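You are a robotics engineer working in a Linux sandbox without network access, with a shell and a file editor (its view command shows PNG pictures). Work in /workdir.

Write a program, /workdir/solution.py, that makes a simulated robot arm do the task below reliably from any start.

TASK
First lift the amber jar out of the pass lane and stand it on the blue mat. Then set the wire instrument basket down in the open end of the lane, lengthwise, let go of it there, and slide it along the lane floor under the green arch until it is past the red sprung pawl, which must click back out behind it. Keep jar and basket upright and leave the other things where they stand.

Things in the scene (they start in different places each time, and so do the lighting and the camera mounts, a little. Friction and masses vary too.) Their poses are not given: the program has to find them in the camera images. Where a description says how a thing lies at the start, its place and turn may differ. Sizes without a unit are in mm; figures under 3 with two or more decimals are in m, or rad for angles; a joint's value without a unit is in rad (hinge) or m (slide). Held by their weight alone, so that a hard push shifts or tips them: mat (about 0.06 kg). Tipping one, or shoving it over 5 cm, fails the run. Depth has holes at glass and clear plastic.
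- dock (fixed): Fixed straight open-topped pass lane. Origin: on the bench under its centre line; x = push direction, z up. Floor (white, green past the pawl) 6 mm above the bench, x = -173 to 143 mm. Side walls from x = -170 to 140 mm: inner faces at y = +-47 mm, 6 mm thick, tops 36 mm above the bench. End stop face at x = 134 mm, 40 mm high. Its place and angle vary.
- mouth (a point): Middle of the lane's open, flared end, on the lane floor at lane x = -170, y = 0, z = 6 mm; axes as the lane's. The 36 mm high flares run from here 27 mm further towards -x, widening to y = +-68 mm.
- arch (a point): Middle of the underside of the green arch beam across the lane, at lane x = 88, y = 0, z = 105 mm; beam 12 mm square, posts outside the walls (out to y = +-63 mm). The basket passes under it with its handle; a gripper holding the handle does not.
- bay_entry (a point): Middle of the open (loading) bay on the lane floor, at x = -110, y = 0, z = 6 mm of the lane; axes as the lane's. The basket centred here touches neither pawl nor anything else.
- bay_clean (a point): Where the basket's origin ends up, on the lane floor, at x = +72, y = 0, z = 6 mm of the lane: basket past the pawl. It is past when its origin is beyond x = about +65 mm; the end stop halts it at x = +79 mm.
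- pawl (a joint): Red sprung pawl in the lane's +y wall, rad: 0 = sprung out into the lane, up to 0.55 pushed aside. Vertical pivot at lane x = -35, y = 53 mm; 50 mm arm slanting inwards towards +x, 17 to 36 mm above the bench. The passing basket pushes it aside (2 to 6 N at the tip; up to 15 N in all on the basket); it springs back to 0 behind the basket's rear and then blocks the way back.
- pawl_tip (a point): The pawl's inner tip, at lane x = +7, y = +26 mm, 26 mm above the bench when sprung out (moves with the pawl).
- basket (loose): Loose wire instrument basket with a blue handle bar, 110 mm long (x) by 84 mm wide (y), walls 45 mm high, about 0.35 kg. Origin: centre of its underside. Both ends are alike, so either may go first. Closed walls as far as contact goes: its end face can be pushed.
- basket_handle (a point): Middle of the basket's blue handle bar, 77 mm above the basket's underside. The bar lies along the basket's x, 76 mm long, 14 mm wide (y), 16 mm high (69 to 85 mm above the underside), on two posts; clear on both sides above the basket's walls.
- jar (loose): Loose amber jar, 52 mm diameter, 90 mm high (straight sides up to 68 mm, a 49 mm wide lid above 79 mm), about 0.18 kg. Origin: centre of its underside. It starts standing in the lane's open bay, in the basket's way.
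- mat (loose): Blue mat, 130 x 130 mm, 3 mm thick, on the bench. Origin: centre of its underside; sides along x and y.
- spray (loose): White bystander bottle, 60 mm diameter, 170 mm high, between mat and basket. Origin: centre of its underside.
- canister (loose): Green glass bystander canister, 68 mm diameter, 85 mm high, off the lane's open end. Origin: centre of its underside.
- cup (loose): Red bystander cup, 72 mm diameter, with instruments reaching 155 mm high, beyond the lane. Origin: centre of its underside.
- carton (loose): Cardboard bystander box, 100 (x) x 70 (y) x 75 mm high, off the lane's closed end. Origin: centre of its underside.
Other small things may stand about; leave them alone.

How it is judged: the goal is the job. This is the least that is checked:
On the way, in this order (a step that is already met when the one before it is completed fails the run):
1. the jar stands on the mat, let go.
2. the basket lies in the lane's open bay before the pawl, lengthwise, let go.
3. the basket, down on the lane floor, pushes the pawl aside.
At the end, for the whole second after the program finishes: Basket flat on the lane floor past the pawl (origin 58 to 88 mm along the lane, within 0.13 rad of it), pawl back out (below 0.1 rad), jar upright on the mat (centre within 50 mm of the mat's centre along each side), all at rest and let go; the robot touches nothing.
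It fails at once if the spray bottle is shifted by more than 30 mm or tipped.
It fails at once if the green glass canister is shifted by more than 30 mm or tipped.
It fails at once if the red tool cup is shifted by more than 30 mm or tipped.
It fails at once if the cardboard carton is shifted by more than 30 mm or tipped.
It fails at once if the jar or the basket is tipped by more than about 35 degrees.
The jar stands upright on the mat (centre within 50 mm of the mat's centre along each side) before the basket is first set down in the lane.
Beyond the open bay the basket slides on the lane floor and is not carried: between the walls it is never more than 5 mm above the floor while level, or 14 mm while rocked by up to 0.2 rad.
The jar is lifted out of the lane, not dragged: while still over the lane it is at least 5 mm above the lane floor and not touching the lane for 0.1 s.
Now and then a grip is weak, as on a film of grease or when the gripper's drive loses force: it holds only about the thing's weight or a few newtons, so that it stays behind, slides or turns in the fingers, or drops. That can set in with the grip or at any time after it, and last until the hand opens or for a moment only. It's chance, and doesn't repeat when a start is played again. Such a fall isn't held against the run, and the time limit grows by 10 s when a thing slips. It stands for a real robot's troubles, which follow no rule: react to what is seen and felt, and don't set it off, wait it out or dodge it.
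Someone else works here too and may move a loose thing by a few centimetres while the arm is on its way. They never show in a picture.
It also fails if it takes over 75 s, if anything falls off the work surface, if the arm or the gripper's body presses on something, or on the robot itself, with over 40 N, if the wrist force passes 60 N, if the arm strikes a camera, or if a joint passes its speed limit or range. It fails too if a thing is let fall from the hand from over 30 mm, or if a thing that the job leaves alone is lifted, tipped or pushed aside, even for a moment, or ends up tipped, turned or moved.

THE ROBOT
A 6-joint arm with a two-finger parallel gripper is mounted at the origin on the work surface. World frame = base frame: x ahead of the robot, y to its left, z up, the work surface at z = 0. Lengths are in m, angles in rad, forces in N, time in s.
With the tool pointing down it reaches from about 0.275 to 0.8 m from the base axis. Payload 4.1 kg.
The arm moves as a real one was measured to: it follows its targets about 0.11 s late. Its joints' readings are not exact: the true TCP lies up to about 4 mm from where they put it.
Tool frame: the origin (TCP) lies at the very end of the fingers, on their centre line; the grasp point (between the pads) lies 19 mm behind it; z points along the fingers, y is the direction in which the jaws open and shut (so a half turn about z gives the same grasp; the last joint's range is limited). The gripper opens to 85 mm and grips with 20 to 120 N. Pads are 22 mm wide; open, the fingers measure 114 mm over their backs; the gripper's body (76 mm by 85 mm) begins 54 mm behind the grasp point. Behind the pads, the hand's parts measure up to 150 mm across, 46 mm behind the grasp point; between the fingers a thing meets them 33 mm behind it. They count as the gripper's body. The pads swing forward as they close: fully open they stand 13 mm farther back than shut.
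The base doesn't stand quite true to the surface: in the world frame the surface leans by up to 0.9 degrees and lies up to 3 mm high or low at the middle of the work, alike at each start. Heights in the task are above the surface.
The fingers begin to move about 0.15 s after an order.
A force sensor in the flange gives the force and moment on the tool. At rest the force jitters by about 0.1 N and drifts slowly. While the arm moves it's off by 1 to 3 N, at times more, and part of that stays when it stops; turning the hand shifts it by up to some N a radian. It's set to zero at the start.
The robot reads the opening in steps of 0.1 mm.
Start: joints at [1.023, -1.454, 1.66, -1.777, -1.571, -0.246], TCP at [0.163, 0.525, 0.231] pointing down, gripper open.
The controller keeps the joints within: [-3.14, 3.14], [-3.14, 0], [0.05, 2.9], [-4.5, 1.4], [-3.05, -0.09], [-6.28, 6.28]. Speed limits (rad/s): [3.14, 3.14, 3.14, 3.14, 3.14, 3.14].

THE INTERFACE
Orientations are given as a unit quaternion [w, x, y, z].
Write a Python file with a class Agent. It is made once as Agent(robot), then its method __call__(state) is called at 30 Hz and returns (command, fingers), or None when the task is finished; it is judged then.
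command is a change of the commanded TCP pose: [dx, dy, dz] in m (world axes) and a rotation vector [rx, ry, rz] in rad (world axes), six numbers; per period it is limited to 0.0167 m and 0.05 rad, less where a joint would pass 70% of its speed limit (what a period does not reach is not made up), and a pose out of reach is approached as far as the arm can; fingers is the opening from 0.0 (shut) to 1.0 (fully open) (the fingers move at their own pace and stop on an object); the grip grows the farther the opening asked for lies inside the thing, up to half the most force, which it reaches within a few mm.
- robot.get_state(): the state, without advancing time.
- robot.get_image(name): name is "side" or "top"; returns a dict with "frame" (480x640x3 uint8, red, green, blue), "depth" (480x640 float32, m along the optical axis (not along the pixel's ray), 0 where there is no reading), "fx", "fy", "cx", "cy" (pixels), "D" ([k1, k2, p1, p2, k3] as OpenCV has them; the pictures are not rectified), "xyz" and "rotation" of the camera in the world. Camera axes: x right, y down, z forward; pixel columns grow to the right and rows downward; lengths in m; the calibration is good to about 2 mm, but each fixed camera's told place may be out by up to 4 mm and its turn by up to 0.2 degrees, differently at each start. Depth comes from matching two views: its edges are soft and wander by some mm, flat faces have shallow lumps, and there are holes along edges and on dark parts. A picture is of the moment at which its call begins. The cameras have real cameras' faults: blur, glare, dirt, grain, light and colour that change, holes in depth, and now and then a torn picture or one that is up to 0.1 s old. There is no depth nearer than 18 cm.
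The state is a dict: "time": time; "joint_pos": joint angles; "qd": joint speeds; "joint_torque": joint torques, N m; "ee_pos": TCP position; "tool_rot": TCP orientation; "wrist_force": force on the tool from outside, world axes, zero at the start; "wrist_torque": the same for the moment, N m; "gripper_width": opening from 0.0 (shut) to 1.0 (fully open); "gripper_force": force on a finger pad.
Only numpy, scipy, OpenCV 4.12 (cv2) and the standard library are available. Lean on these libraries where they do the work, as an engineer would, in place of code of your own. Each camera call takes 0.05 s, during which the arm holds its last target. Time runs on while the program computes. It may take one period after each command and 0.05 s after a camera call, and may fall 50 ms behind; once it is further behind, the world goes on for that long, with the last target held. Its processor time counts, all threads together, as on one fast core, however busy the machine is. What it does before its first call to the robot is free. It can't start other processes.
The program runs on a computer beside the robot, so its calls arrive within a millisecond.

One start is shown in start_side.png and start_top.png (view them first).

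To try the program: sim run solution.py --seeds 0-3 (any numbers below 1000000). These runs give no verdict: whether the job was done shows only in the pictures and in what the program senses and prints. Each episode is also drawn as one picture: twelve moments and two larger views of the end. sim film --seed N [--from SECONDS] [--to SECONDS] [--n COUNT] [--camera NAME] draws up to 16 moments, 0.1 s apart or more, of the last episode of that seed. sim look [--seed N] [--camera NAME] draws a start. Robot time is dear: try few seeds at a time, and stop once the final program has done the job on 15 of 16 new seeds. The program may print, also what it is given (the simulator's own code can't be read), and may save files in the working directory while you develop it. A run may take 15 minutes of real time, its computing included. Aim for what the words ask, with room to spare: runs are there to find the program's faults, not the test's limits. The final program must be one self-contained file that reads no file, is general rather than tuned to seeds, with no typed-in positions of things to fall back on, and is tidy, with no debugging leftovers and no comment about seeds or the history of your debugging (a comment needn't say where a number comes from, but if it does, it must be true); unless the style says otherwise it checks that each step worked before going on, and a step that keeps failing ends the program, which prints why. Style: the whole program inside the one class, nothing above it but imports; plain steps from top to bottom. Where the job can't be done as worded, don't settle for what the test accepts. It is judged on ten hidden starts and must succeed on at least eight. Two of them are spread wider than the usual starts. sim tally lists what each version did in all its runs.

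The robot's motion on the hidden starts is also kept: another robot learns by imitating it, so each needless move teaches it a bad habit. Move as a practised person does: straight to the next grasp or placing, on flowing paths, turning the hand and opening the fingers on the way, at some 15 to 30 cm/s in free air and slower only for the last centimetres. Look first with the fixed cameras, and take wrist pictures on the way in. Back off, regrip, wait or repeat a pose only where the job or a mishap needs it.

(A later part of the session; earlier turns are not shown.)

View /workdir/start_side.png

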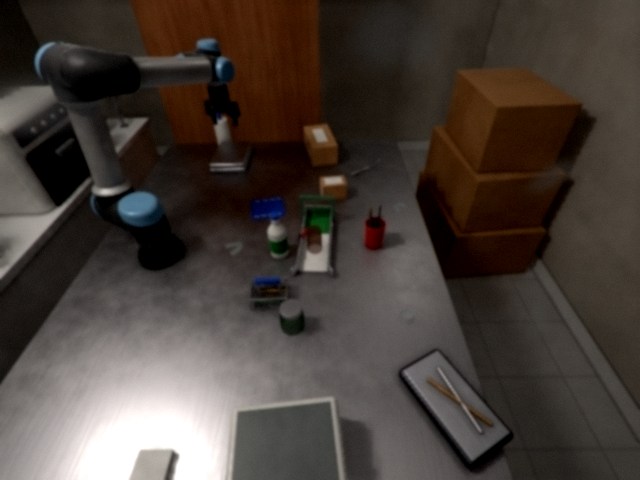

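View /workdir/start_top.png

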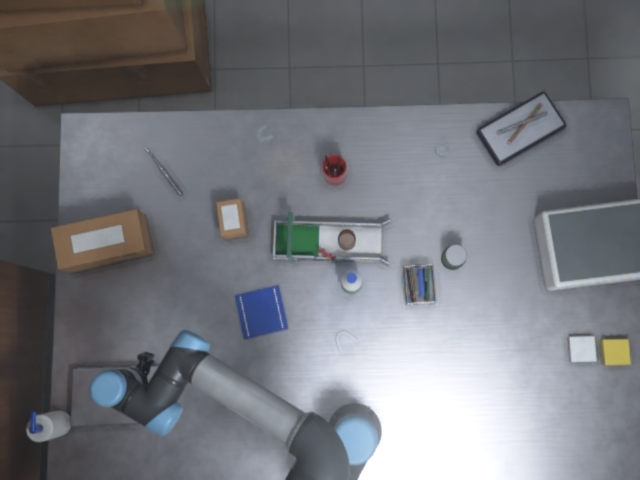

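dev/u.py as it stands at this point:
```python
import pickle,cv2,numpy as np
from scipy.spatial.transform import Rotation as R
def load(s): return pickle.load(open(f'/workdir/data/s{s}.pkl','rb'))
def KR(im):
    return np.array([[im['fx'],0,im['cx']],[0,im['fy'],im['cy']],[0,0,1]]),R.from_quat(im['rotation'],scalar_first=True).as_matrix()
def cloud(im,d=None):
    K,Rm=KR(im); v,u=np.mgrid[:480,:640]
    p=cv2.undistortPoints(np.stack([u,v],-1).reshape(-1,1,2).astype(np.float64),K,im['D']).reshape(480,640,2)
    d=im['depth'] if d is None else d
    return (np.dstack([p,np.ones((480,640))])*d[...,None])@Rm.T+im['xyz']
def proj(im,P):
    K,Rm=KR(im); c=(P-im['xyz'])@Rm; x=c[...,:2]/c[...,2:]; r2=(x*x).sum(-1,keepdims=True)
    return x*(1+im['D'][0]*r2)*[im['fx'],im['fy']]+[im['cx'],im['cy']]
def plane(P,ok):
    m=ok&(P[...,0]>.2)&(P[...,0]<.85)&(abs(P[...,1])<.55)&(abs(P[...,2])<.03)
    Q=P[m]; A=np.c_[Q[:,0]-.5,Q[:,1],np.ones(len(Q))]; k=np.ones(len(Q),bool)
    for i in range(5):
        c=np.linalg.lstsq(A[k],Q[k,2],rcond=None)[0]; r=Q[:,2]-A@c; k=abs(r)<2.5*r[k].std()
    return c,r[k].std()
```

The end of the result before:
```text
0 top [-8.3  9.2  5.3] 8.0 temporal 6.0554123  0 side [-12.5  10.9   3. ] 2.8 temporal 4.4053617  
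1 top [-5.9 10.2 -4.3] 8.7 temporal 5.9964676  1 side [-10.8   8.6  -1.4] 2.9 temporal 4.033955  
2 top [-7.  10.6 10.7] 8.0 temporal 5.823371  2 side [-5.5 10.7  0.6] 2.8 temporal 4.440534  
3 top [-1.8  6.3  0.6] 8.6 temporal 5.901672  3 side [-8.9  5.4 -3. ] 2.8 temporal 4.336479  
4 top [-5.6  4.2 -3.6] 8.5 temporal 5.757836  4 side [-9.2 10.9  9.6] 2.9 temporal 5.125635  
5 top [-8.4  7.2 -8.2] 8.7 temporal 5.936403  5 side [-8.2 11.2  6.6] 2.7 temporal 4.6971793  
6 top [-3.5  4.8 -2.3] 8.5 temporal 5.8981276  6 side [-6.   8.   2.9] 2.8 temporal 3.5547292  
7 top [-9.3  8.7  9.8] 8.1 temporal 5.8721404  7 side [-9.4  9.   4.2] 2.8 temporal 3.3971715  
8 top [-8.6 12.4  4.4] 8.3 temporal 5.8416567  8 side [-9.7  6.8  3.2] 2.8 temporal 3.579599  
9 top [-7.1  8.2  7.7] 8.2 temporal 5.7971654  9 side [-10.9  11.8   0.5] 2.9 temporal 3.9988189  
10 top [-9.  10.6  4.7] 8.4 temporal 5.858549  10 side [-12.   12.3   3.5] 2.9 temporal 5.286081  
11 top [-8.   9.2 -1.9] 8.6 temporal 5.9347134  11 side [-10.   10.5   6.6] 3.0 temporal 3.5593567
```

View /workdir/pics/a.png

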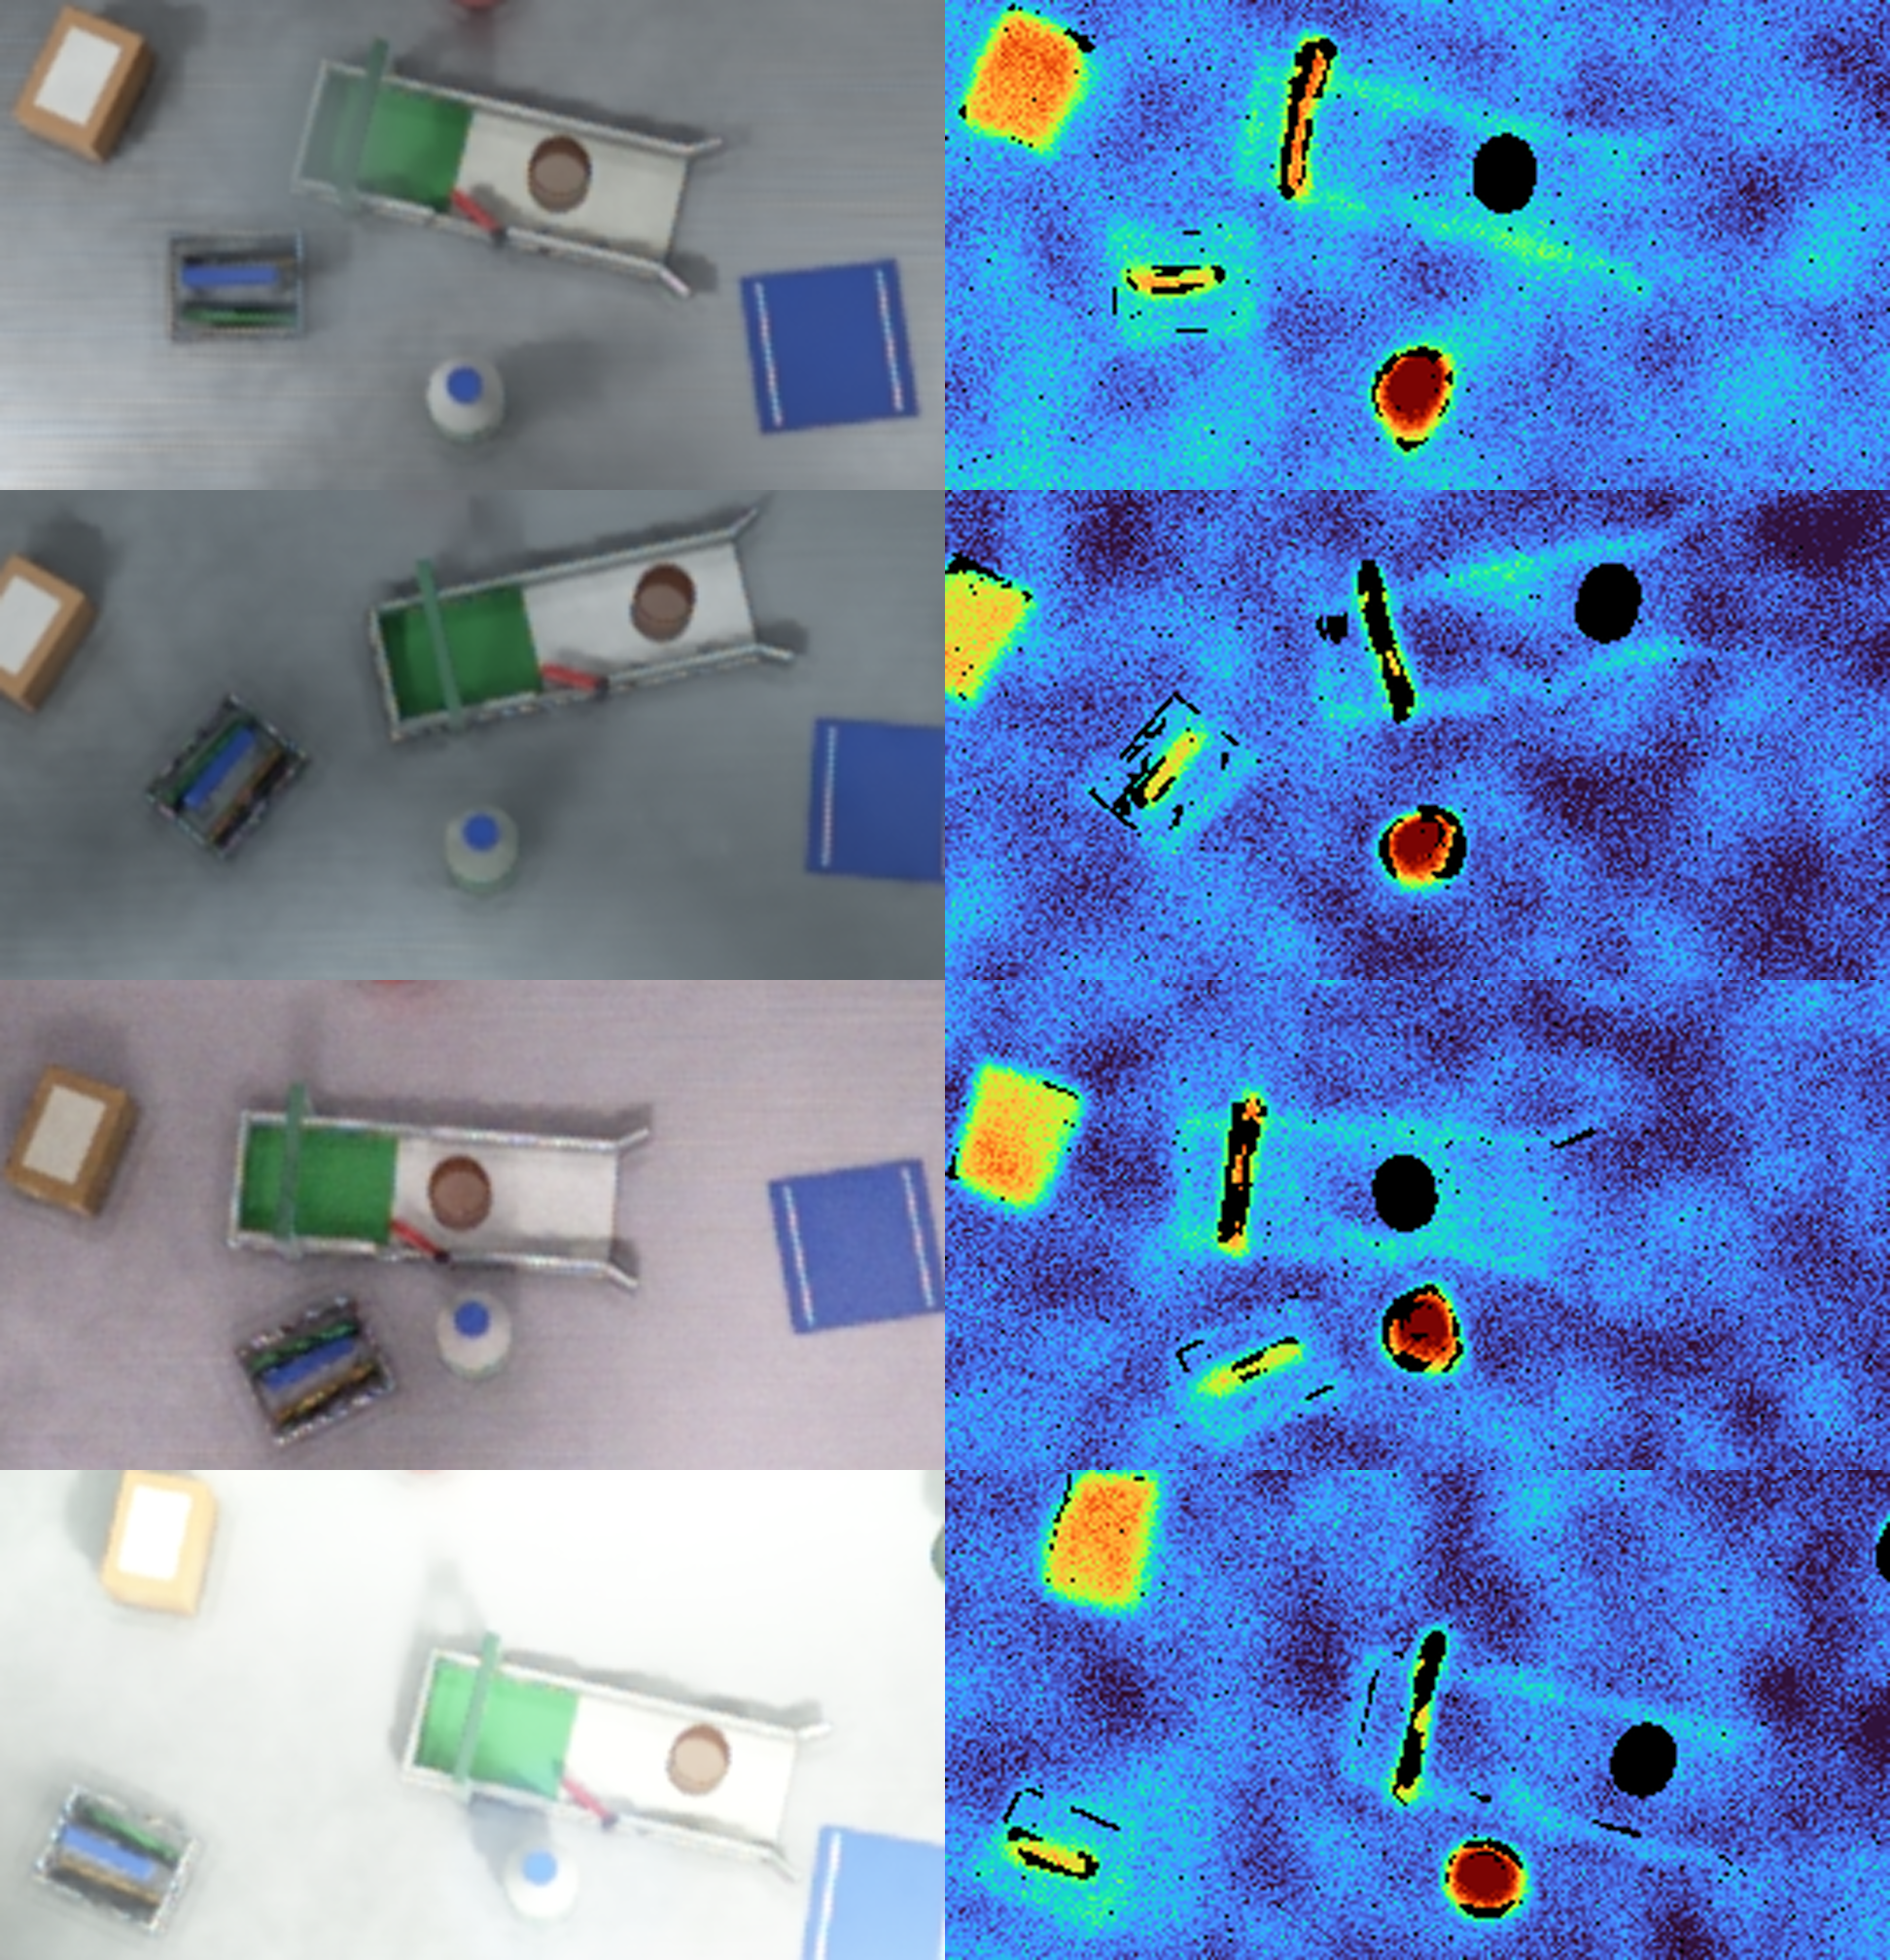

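```bash
cd /workdir; cat > dev/b.py <<'E'
from u import *
rows=[]
for s in (0,3,4,10):
    d=load(s); im=d['side'][0];P=cloud(im)
    h=cv2.applyColorMap(np.clip((P[...,2]+.02)/.2*255,0,255).astype(np.uint8),cv2.COLORMAP_TURBO);h[im['depth']==0]=0
    f=(255*(im['frame'][:,:,::-1]/255)**.5).astype(np.uint8)
    rows.append(np.hstack([cv2.resize(a[180:340,200:420],None,fx=3,fy=3,interpolation=cv2.INTER_NEAREST) for a in(f,h)]))
cv2.imwrite('/workdir/pics/a.png',np.vstack(rows))
t=[]
for s in range(12):
    d=load(s); print(s,[int(i['frame'].mean()) for i in d['top']],d['state']['ee_pos'])
    t.append(cv2.resize(d['top'][0]['frame'][330:430,60:160,::-1],None,fx=4,fy=4,interpolation=cv2.INTER_CUBIC))
for s in (5,7,8,11):
    t.append(cv2.resize((255*(load(s)['side'][0]['frame'][45:145,160:260,::-1]/255)**.6).astype(np.uint8),None,fx=4,fy=4,interpolation=cv2.INTER_CUBIC))
cv2.imwrite('/workdir/pics/b.png',np.vstack([np.hstack(t[i:i+4]) for i in range(0,16,4)]))
E
python3 dev/b.py; python3 -c "
import cv2;print(cv2.imread('pics/look_1.png').shape)"
```

View /workdir/pics/a.png

View /workdir/pics/b.png

```text
0 [163, 104, 104, 133, 84] [0.16346672 0.52512461 0.23130186]
1 [64, 119, 151, 67] [0.16346433 0.525133   0.23130886]
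2 [107, 143, 105, 72] [0.16346041 0.52512657 0.23130186]
3 [90, 78, 90, 83] [0.16346263 0.5251302  0.23130766]
4 [136, 129, 106, 153] [0.16346263 0.5251302  0.23130766]
5 [148, 112, 133, 133] [0.16346433 0.525133   0.23130886]
6 [117, 100, 164, 118] [0.16346893 0.52512824 0.23130766]
7 [196, 131, 136, 136] [0.16346433 0.525133   0.23130886]
8 [62, 61, 39, 55] [0.16346263 0.5251302  0.23130766]
9 [172, 171, 172, 202] [0.16346041 0.52512657 0.23130186]
10 [152, 111, 86, 106] [0.16346263 0.5251302  0.23130766]
11 [195, 183, 207, 221] [0.16346433 0.525133   0.23130886]
(480, 640, 3)
```

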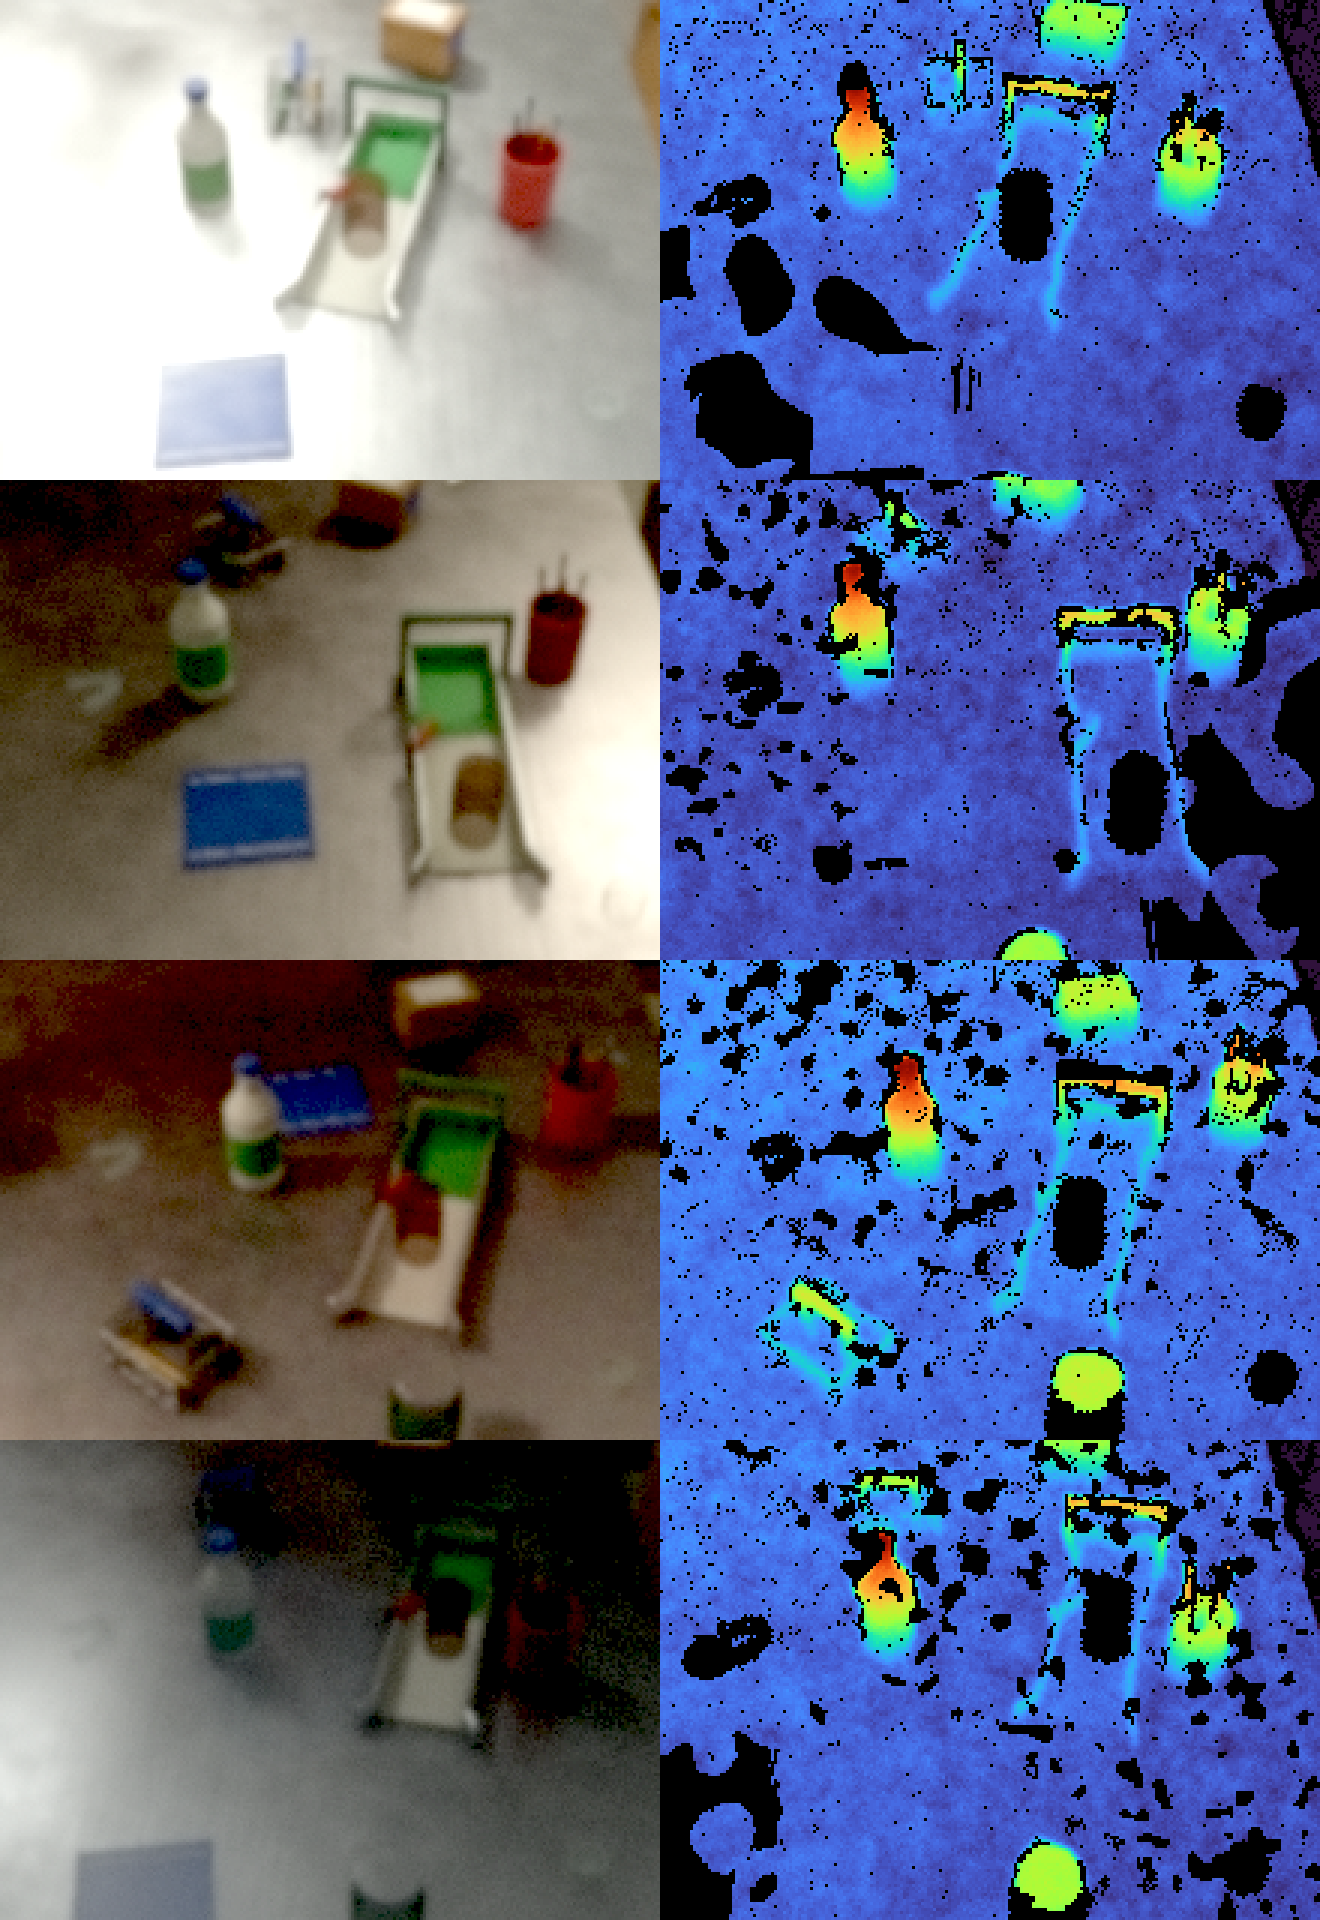

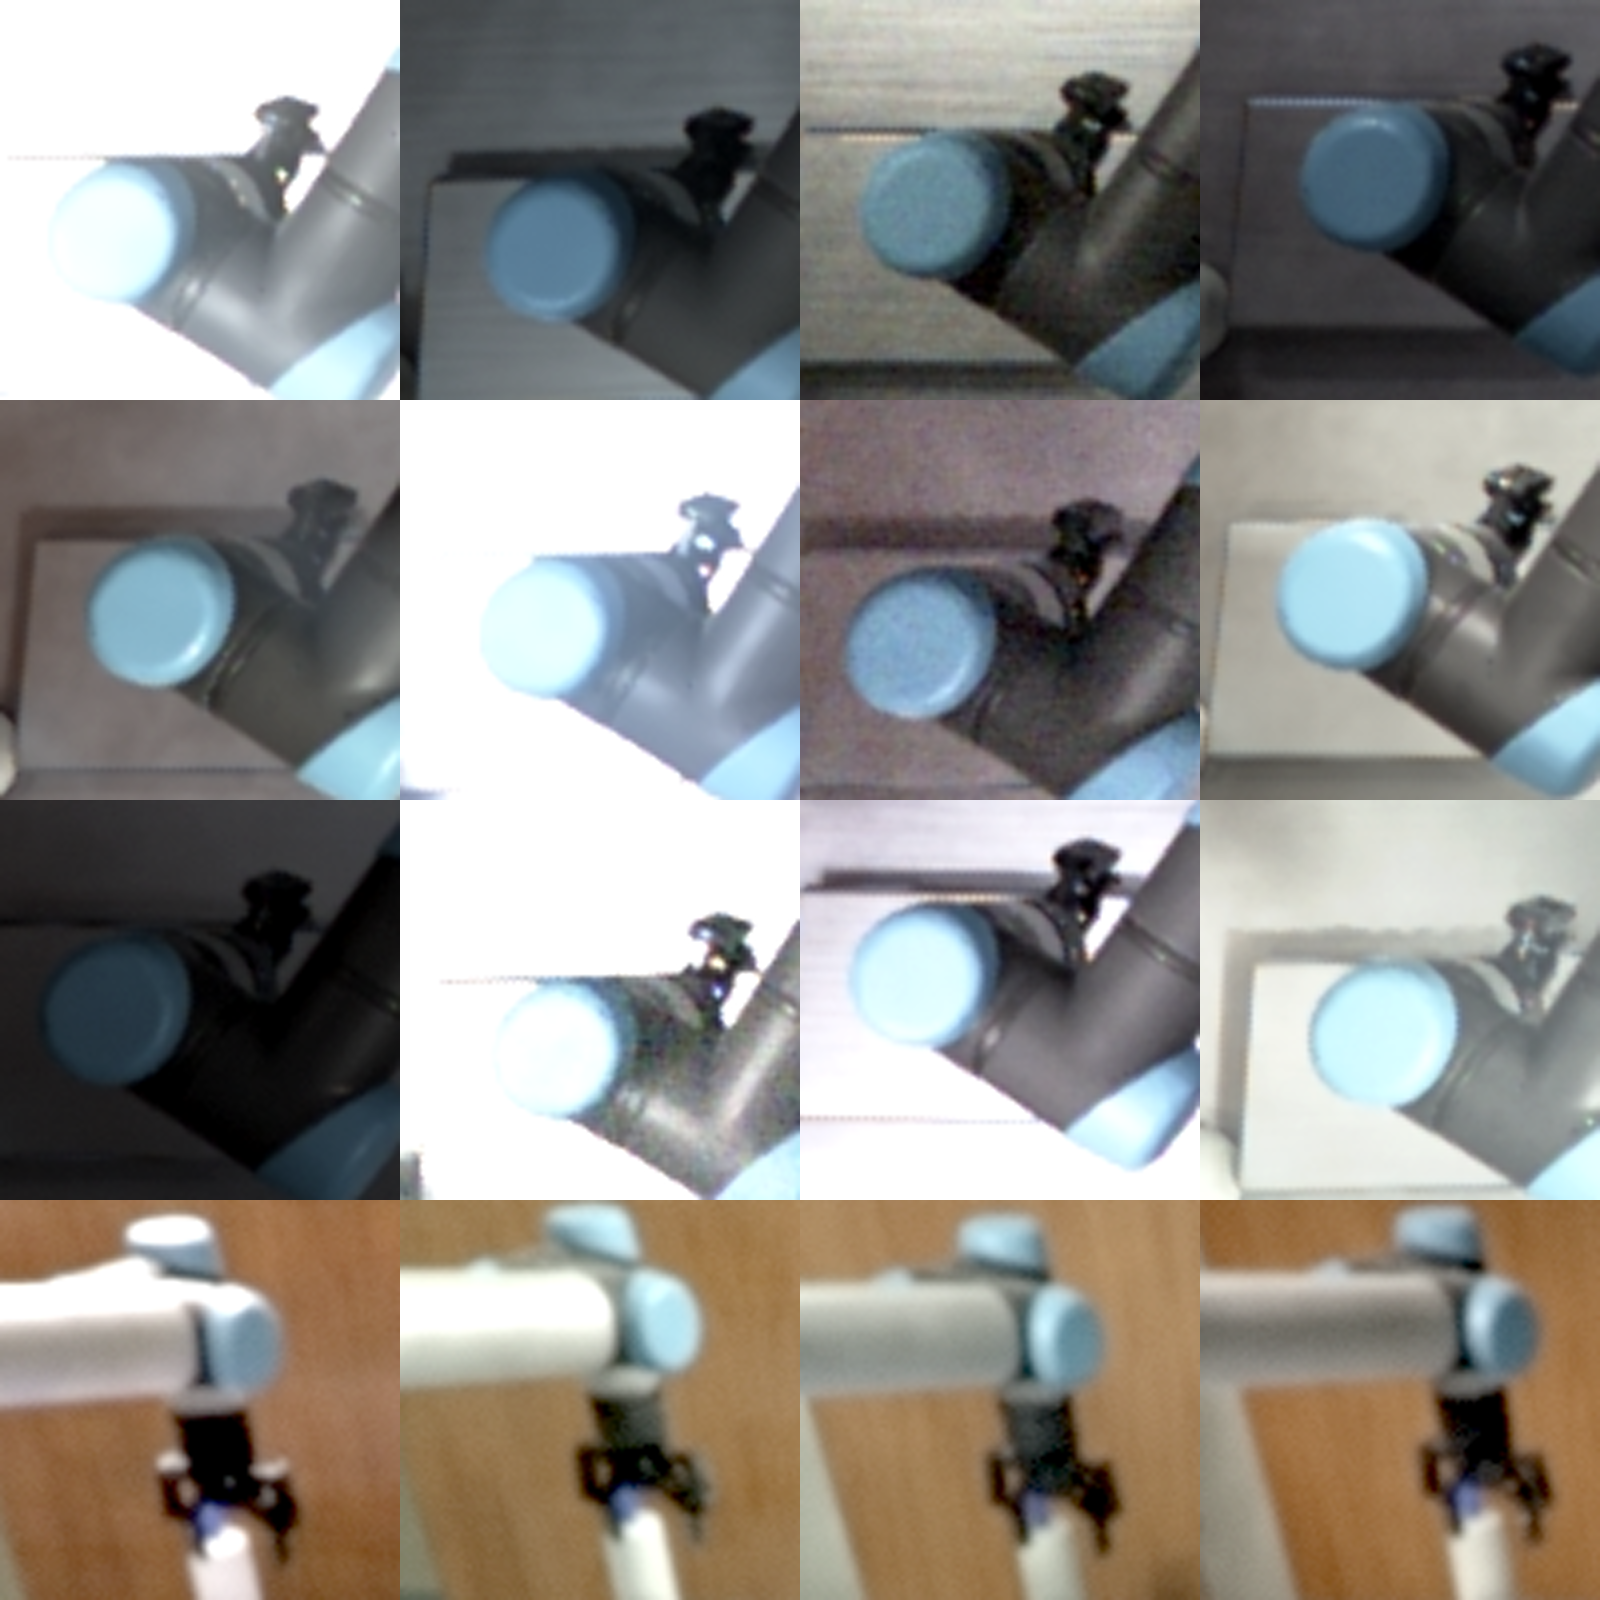

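```bash
cd /workdir; cat > dev/c.py <<'E'
from u import *
import time
PL=np.array([-.0085,.0092,.002])
def W(xy,h):
    xy=np.asarray(xy,float); z=PL[0]*(xy[...,0]-.5)+PL[1]*xy[...,1]+PL[2]+h
    return np.concatenate([xy,z[...,None]],-1)
def rot(a): return np.array([[np.cos(a),-np.sin(a)],[np.sin(a),np.cos(a)]])
def ortho(im,img,pose,h,half,res=.002):
    gx,gy=np.meshgrid(np.arange(-half[0],half[0]+1e-9,res),np.arange(-half[1],half[1]+1e-9,res))
    xy=np.dstack([gx,gy])@rot(pose[2]).T+pose[:2]
    return cv2.remap(img,proj(im,W(xy,h)).astype(np.float32),None,cv2.INTER_CUBIC),xy
def jar(im,xy,reach):
    hole=(im['depth']==0).astype(np.float32)
    a=np.linspace(0,2*np.pi,24,endpoint=False); c=np.c_[np.cos(a),np.sin(a)]
    for it in range(2):
        P=np.vstack([W(xy+r*c,h) for r,h in((.026,.006),(.026,.074),(.0245,.096))])
        c0=proj(im,W(xy,.05)); uv=proj(im,P)-c0
        n=30; big=np.zeros((8*(2*n+1),)*2,np.uint8)
        cv2.fillConvexPoly(big,cv2.convexHull(np.round((uv+n+.5)*8-.5).astype(np.int32)),255)
        t=cv2.resize(big,None,fx=1/8,fy=1/8,interpolation=cv2.INTER_AREA).astype(np.float32)/255
        ring=cv2.dilate(t,np.ones((5,5)))-t
        sc=cv2.filter2D(hole,-1,t/t.sum()-ring/ring.sum())
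        o,g=ortho(im,cv2.GaussianBlur(sc,(0,0),.8),np.r_[xy,0],.05,(reach,reach),reach/40)
        i=np.unravel_index(o.argmax(),o.shape); xy=g[i]; reach=.01
    return xy,o.max()
if __name__=='__main__':
  t=[]
  for s in range(12):
    d=load(s); im=d['top'][0]
    f=np.mean([i['frame'] for i in d['top']],0).astype(np.float32)
    o,g=ortho(im,f,np.array([.55,0,0]),.006,(.25,.3))
    gr=o[...,1]-np.maximum(o[...,0],o[...,2]); b=cv2.blur(gr,(41,41)); i=np.unravel_index(b.argmax(),b.shape); G=g[i]
    jt=[jar(i,G+[0,-.15],.12) for i in d['top']]; js=[jar(i,jt[0][0],.04) for i in d['side']]
    a=np.array([j[0] for j in jt])*1000;b=np.array([j[0] for j in js])*1000
    # cap
    o,g=ortho(im,f,np.r_[d['state']['ee_pos'][:2],0],.535,(.06,.06),.001)
    bl=(o[...,2]-o[...,0])/(o.sum(-1)+60); m=(bl>.5*np.median(bl[45:75,45:75])).astype(np.uint8)
    n,l=cv2.connectedComponents(m); cc=g[l==l[60,60]].mean(0)-d['state']['ee_pos'][:2]
    print(s,a.mean(0).round(1),a.std(0).round(1),'top-side',(a.mean(0)-b.mean(0)).round(1),b.std(0).round(1),np.round([j[1] for j in jt+js],2),(cc*1000).round(1))
E
python3 dev/c.py
```

```text
0 [584.3 -45.7] [0. 0.] top-side [4.6 1.9] [0.3 0.3] [0.82 0.82 0.83 0.82 0.82 0.7  0.72 0.71 0.72 0.71] [ 5.8 -5.2]
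1 [ 631.3 -117.5] [0.1 0. ] top-side [-4.5 13.4] [0.3 0.5] [0.82 0.82 0.82 0.82 0.72 0.74 0.71 0.75] [-2.3  3. ]
2 [594.5  47.5] [0. 0.] top-side [ 4.8 -2.5] [0.3 0.6] [0.82 0.82 0.82 0.82 0.7  0.72 0.71 0.7 ] [ 6.  -2.4]
3 [ 672.6 -195.4] [0.1 0.1] top-side [ 0.8 -2.5] [0.1 0.1] [0.83 0.83 0.82 0.83 0.74 0.75 0.74 0.75] [ 1.  -6.5]
4 [ 611.2 -118.6] [0.1 0.1] top-side [-2.8 -2. ] [0.1 0.5] [0.82 0.83 0.82 0.82 0.71 0.72 0.73 0.74] [-2.2 -5.6]
5 [537.3 -21.1] [0.  0.1] top-side [ 0.1 -8.9] [1.1 3.2] [0.81 0.81 0.81 0.8  0.37 0.45 0.41 0.63] [ -4.1 -19.2]
6 [556.5  30.4] [0.  0.1] top-side [-2.4 -5.3] [0.2 0.4] [0.81 0.82 0.82 0.82 0.69 0.68 0.67 0.7 ] [-3.5 -8. ]
7 [524.2 -76. ] [0.1 0. ] top-side [ 4.4 -3.8] [0.2 0.4] [0.83 0.83 0.82 0.82 0.71 0.71 0.74 0.72] [-1.6 -6.2]
8 [558.5  12.8] [0. 0.] top-side [1.2 4.1] [0.4 0.8] [0.82 0.82 0.82 0.82 0.71 0.73 0.71 0.72] [ 1.  -4.8]
9 [587.6 -55.7] [0.1 0. ] top-side [ 8.8 -1.6] [0.1 0.7] [0.82 0.82 0.82 0.82 0.73 0.72 0.72 0.71] [  2.6 -19.4]
10 [676.4  31. ] [0.1 0. ] top-side [ 0.1 -6.8] [0.5 0.7] [0.82 0.82 0.82 0.82 0.61 0.6  0.72 0.63] [ 1.2 -2.7]
11 [ 482.  -138.5] [0. 0.] top-side [-5.  -4.7] [1.4 0.8] [0.82 0.82 0.82 0.83 0.71 0.7  0.63 0.45] [-7.  -5.7]
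```

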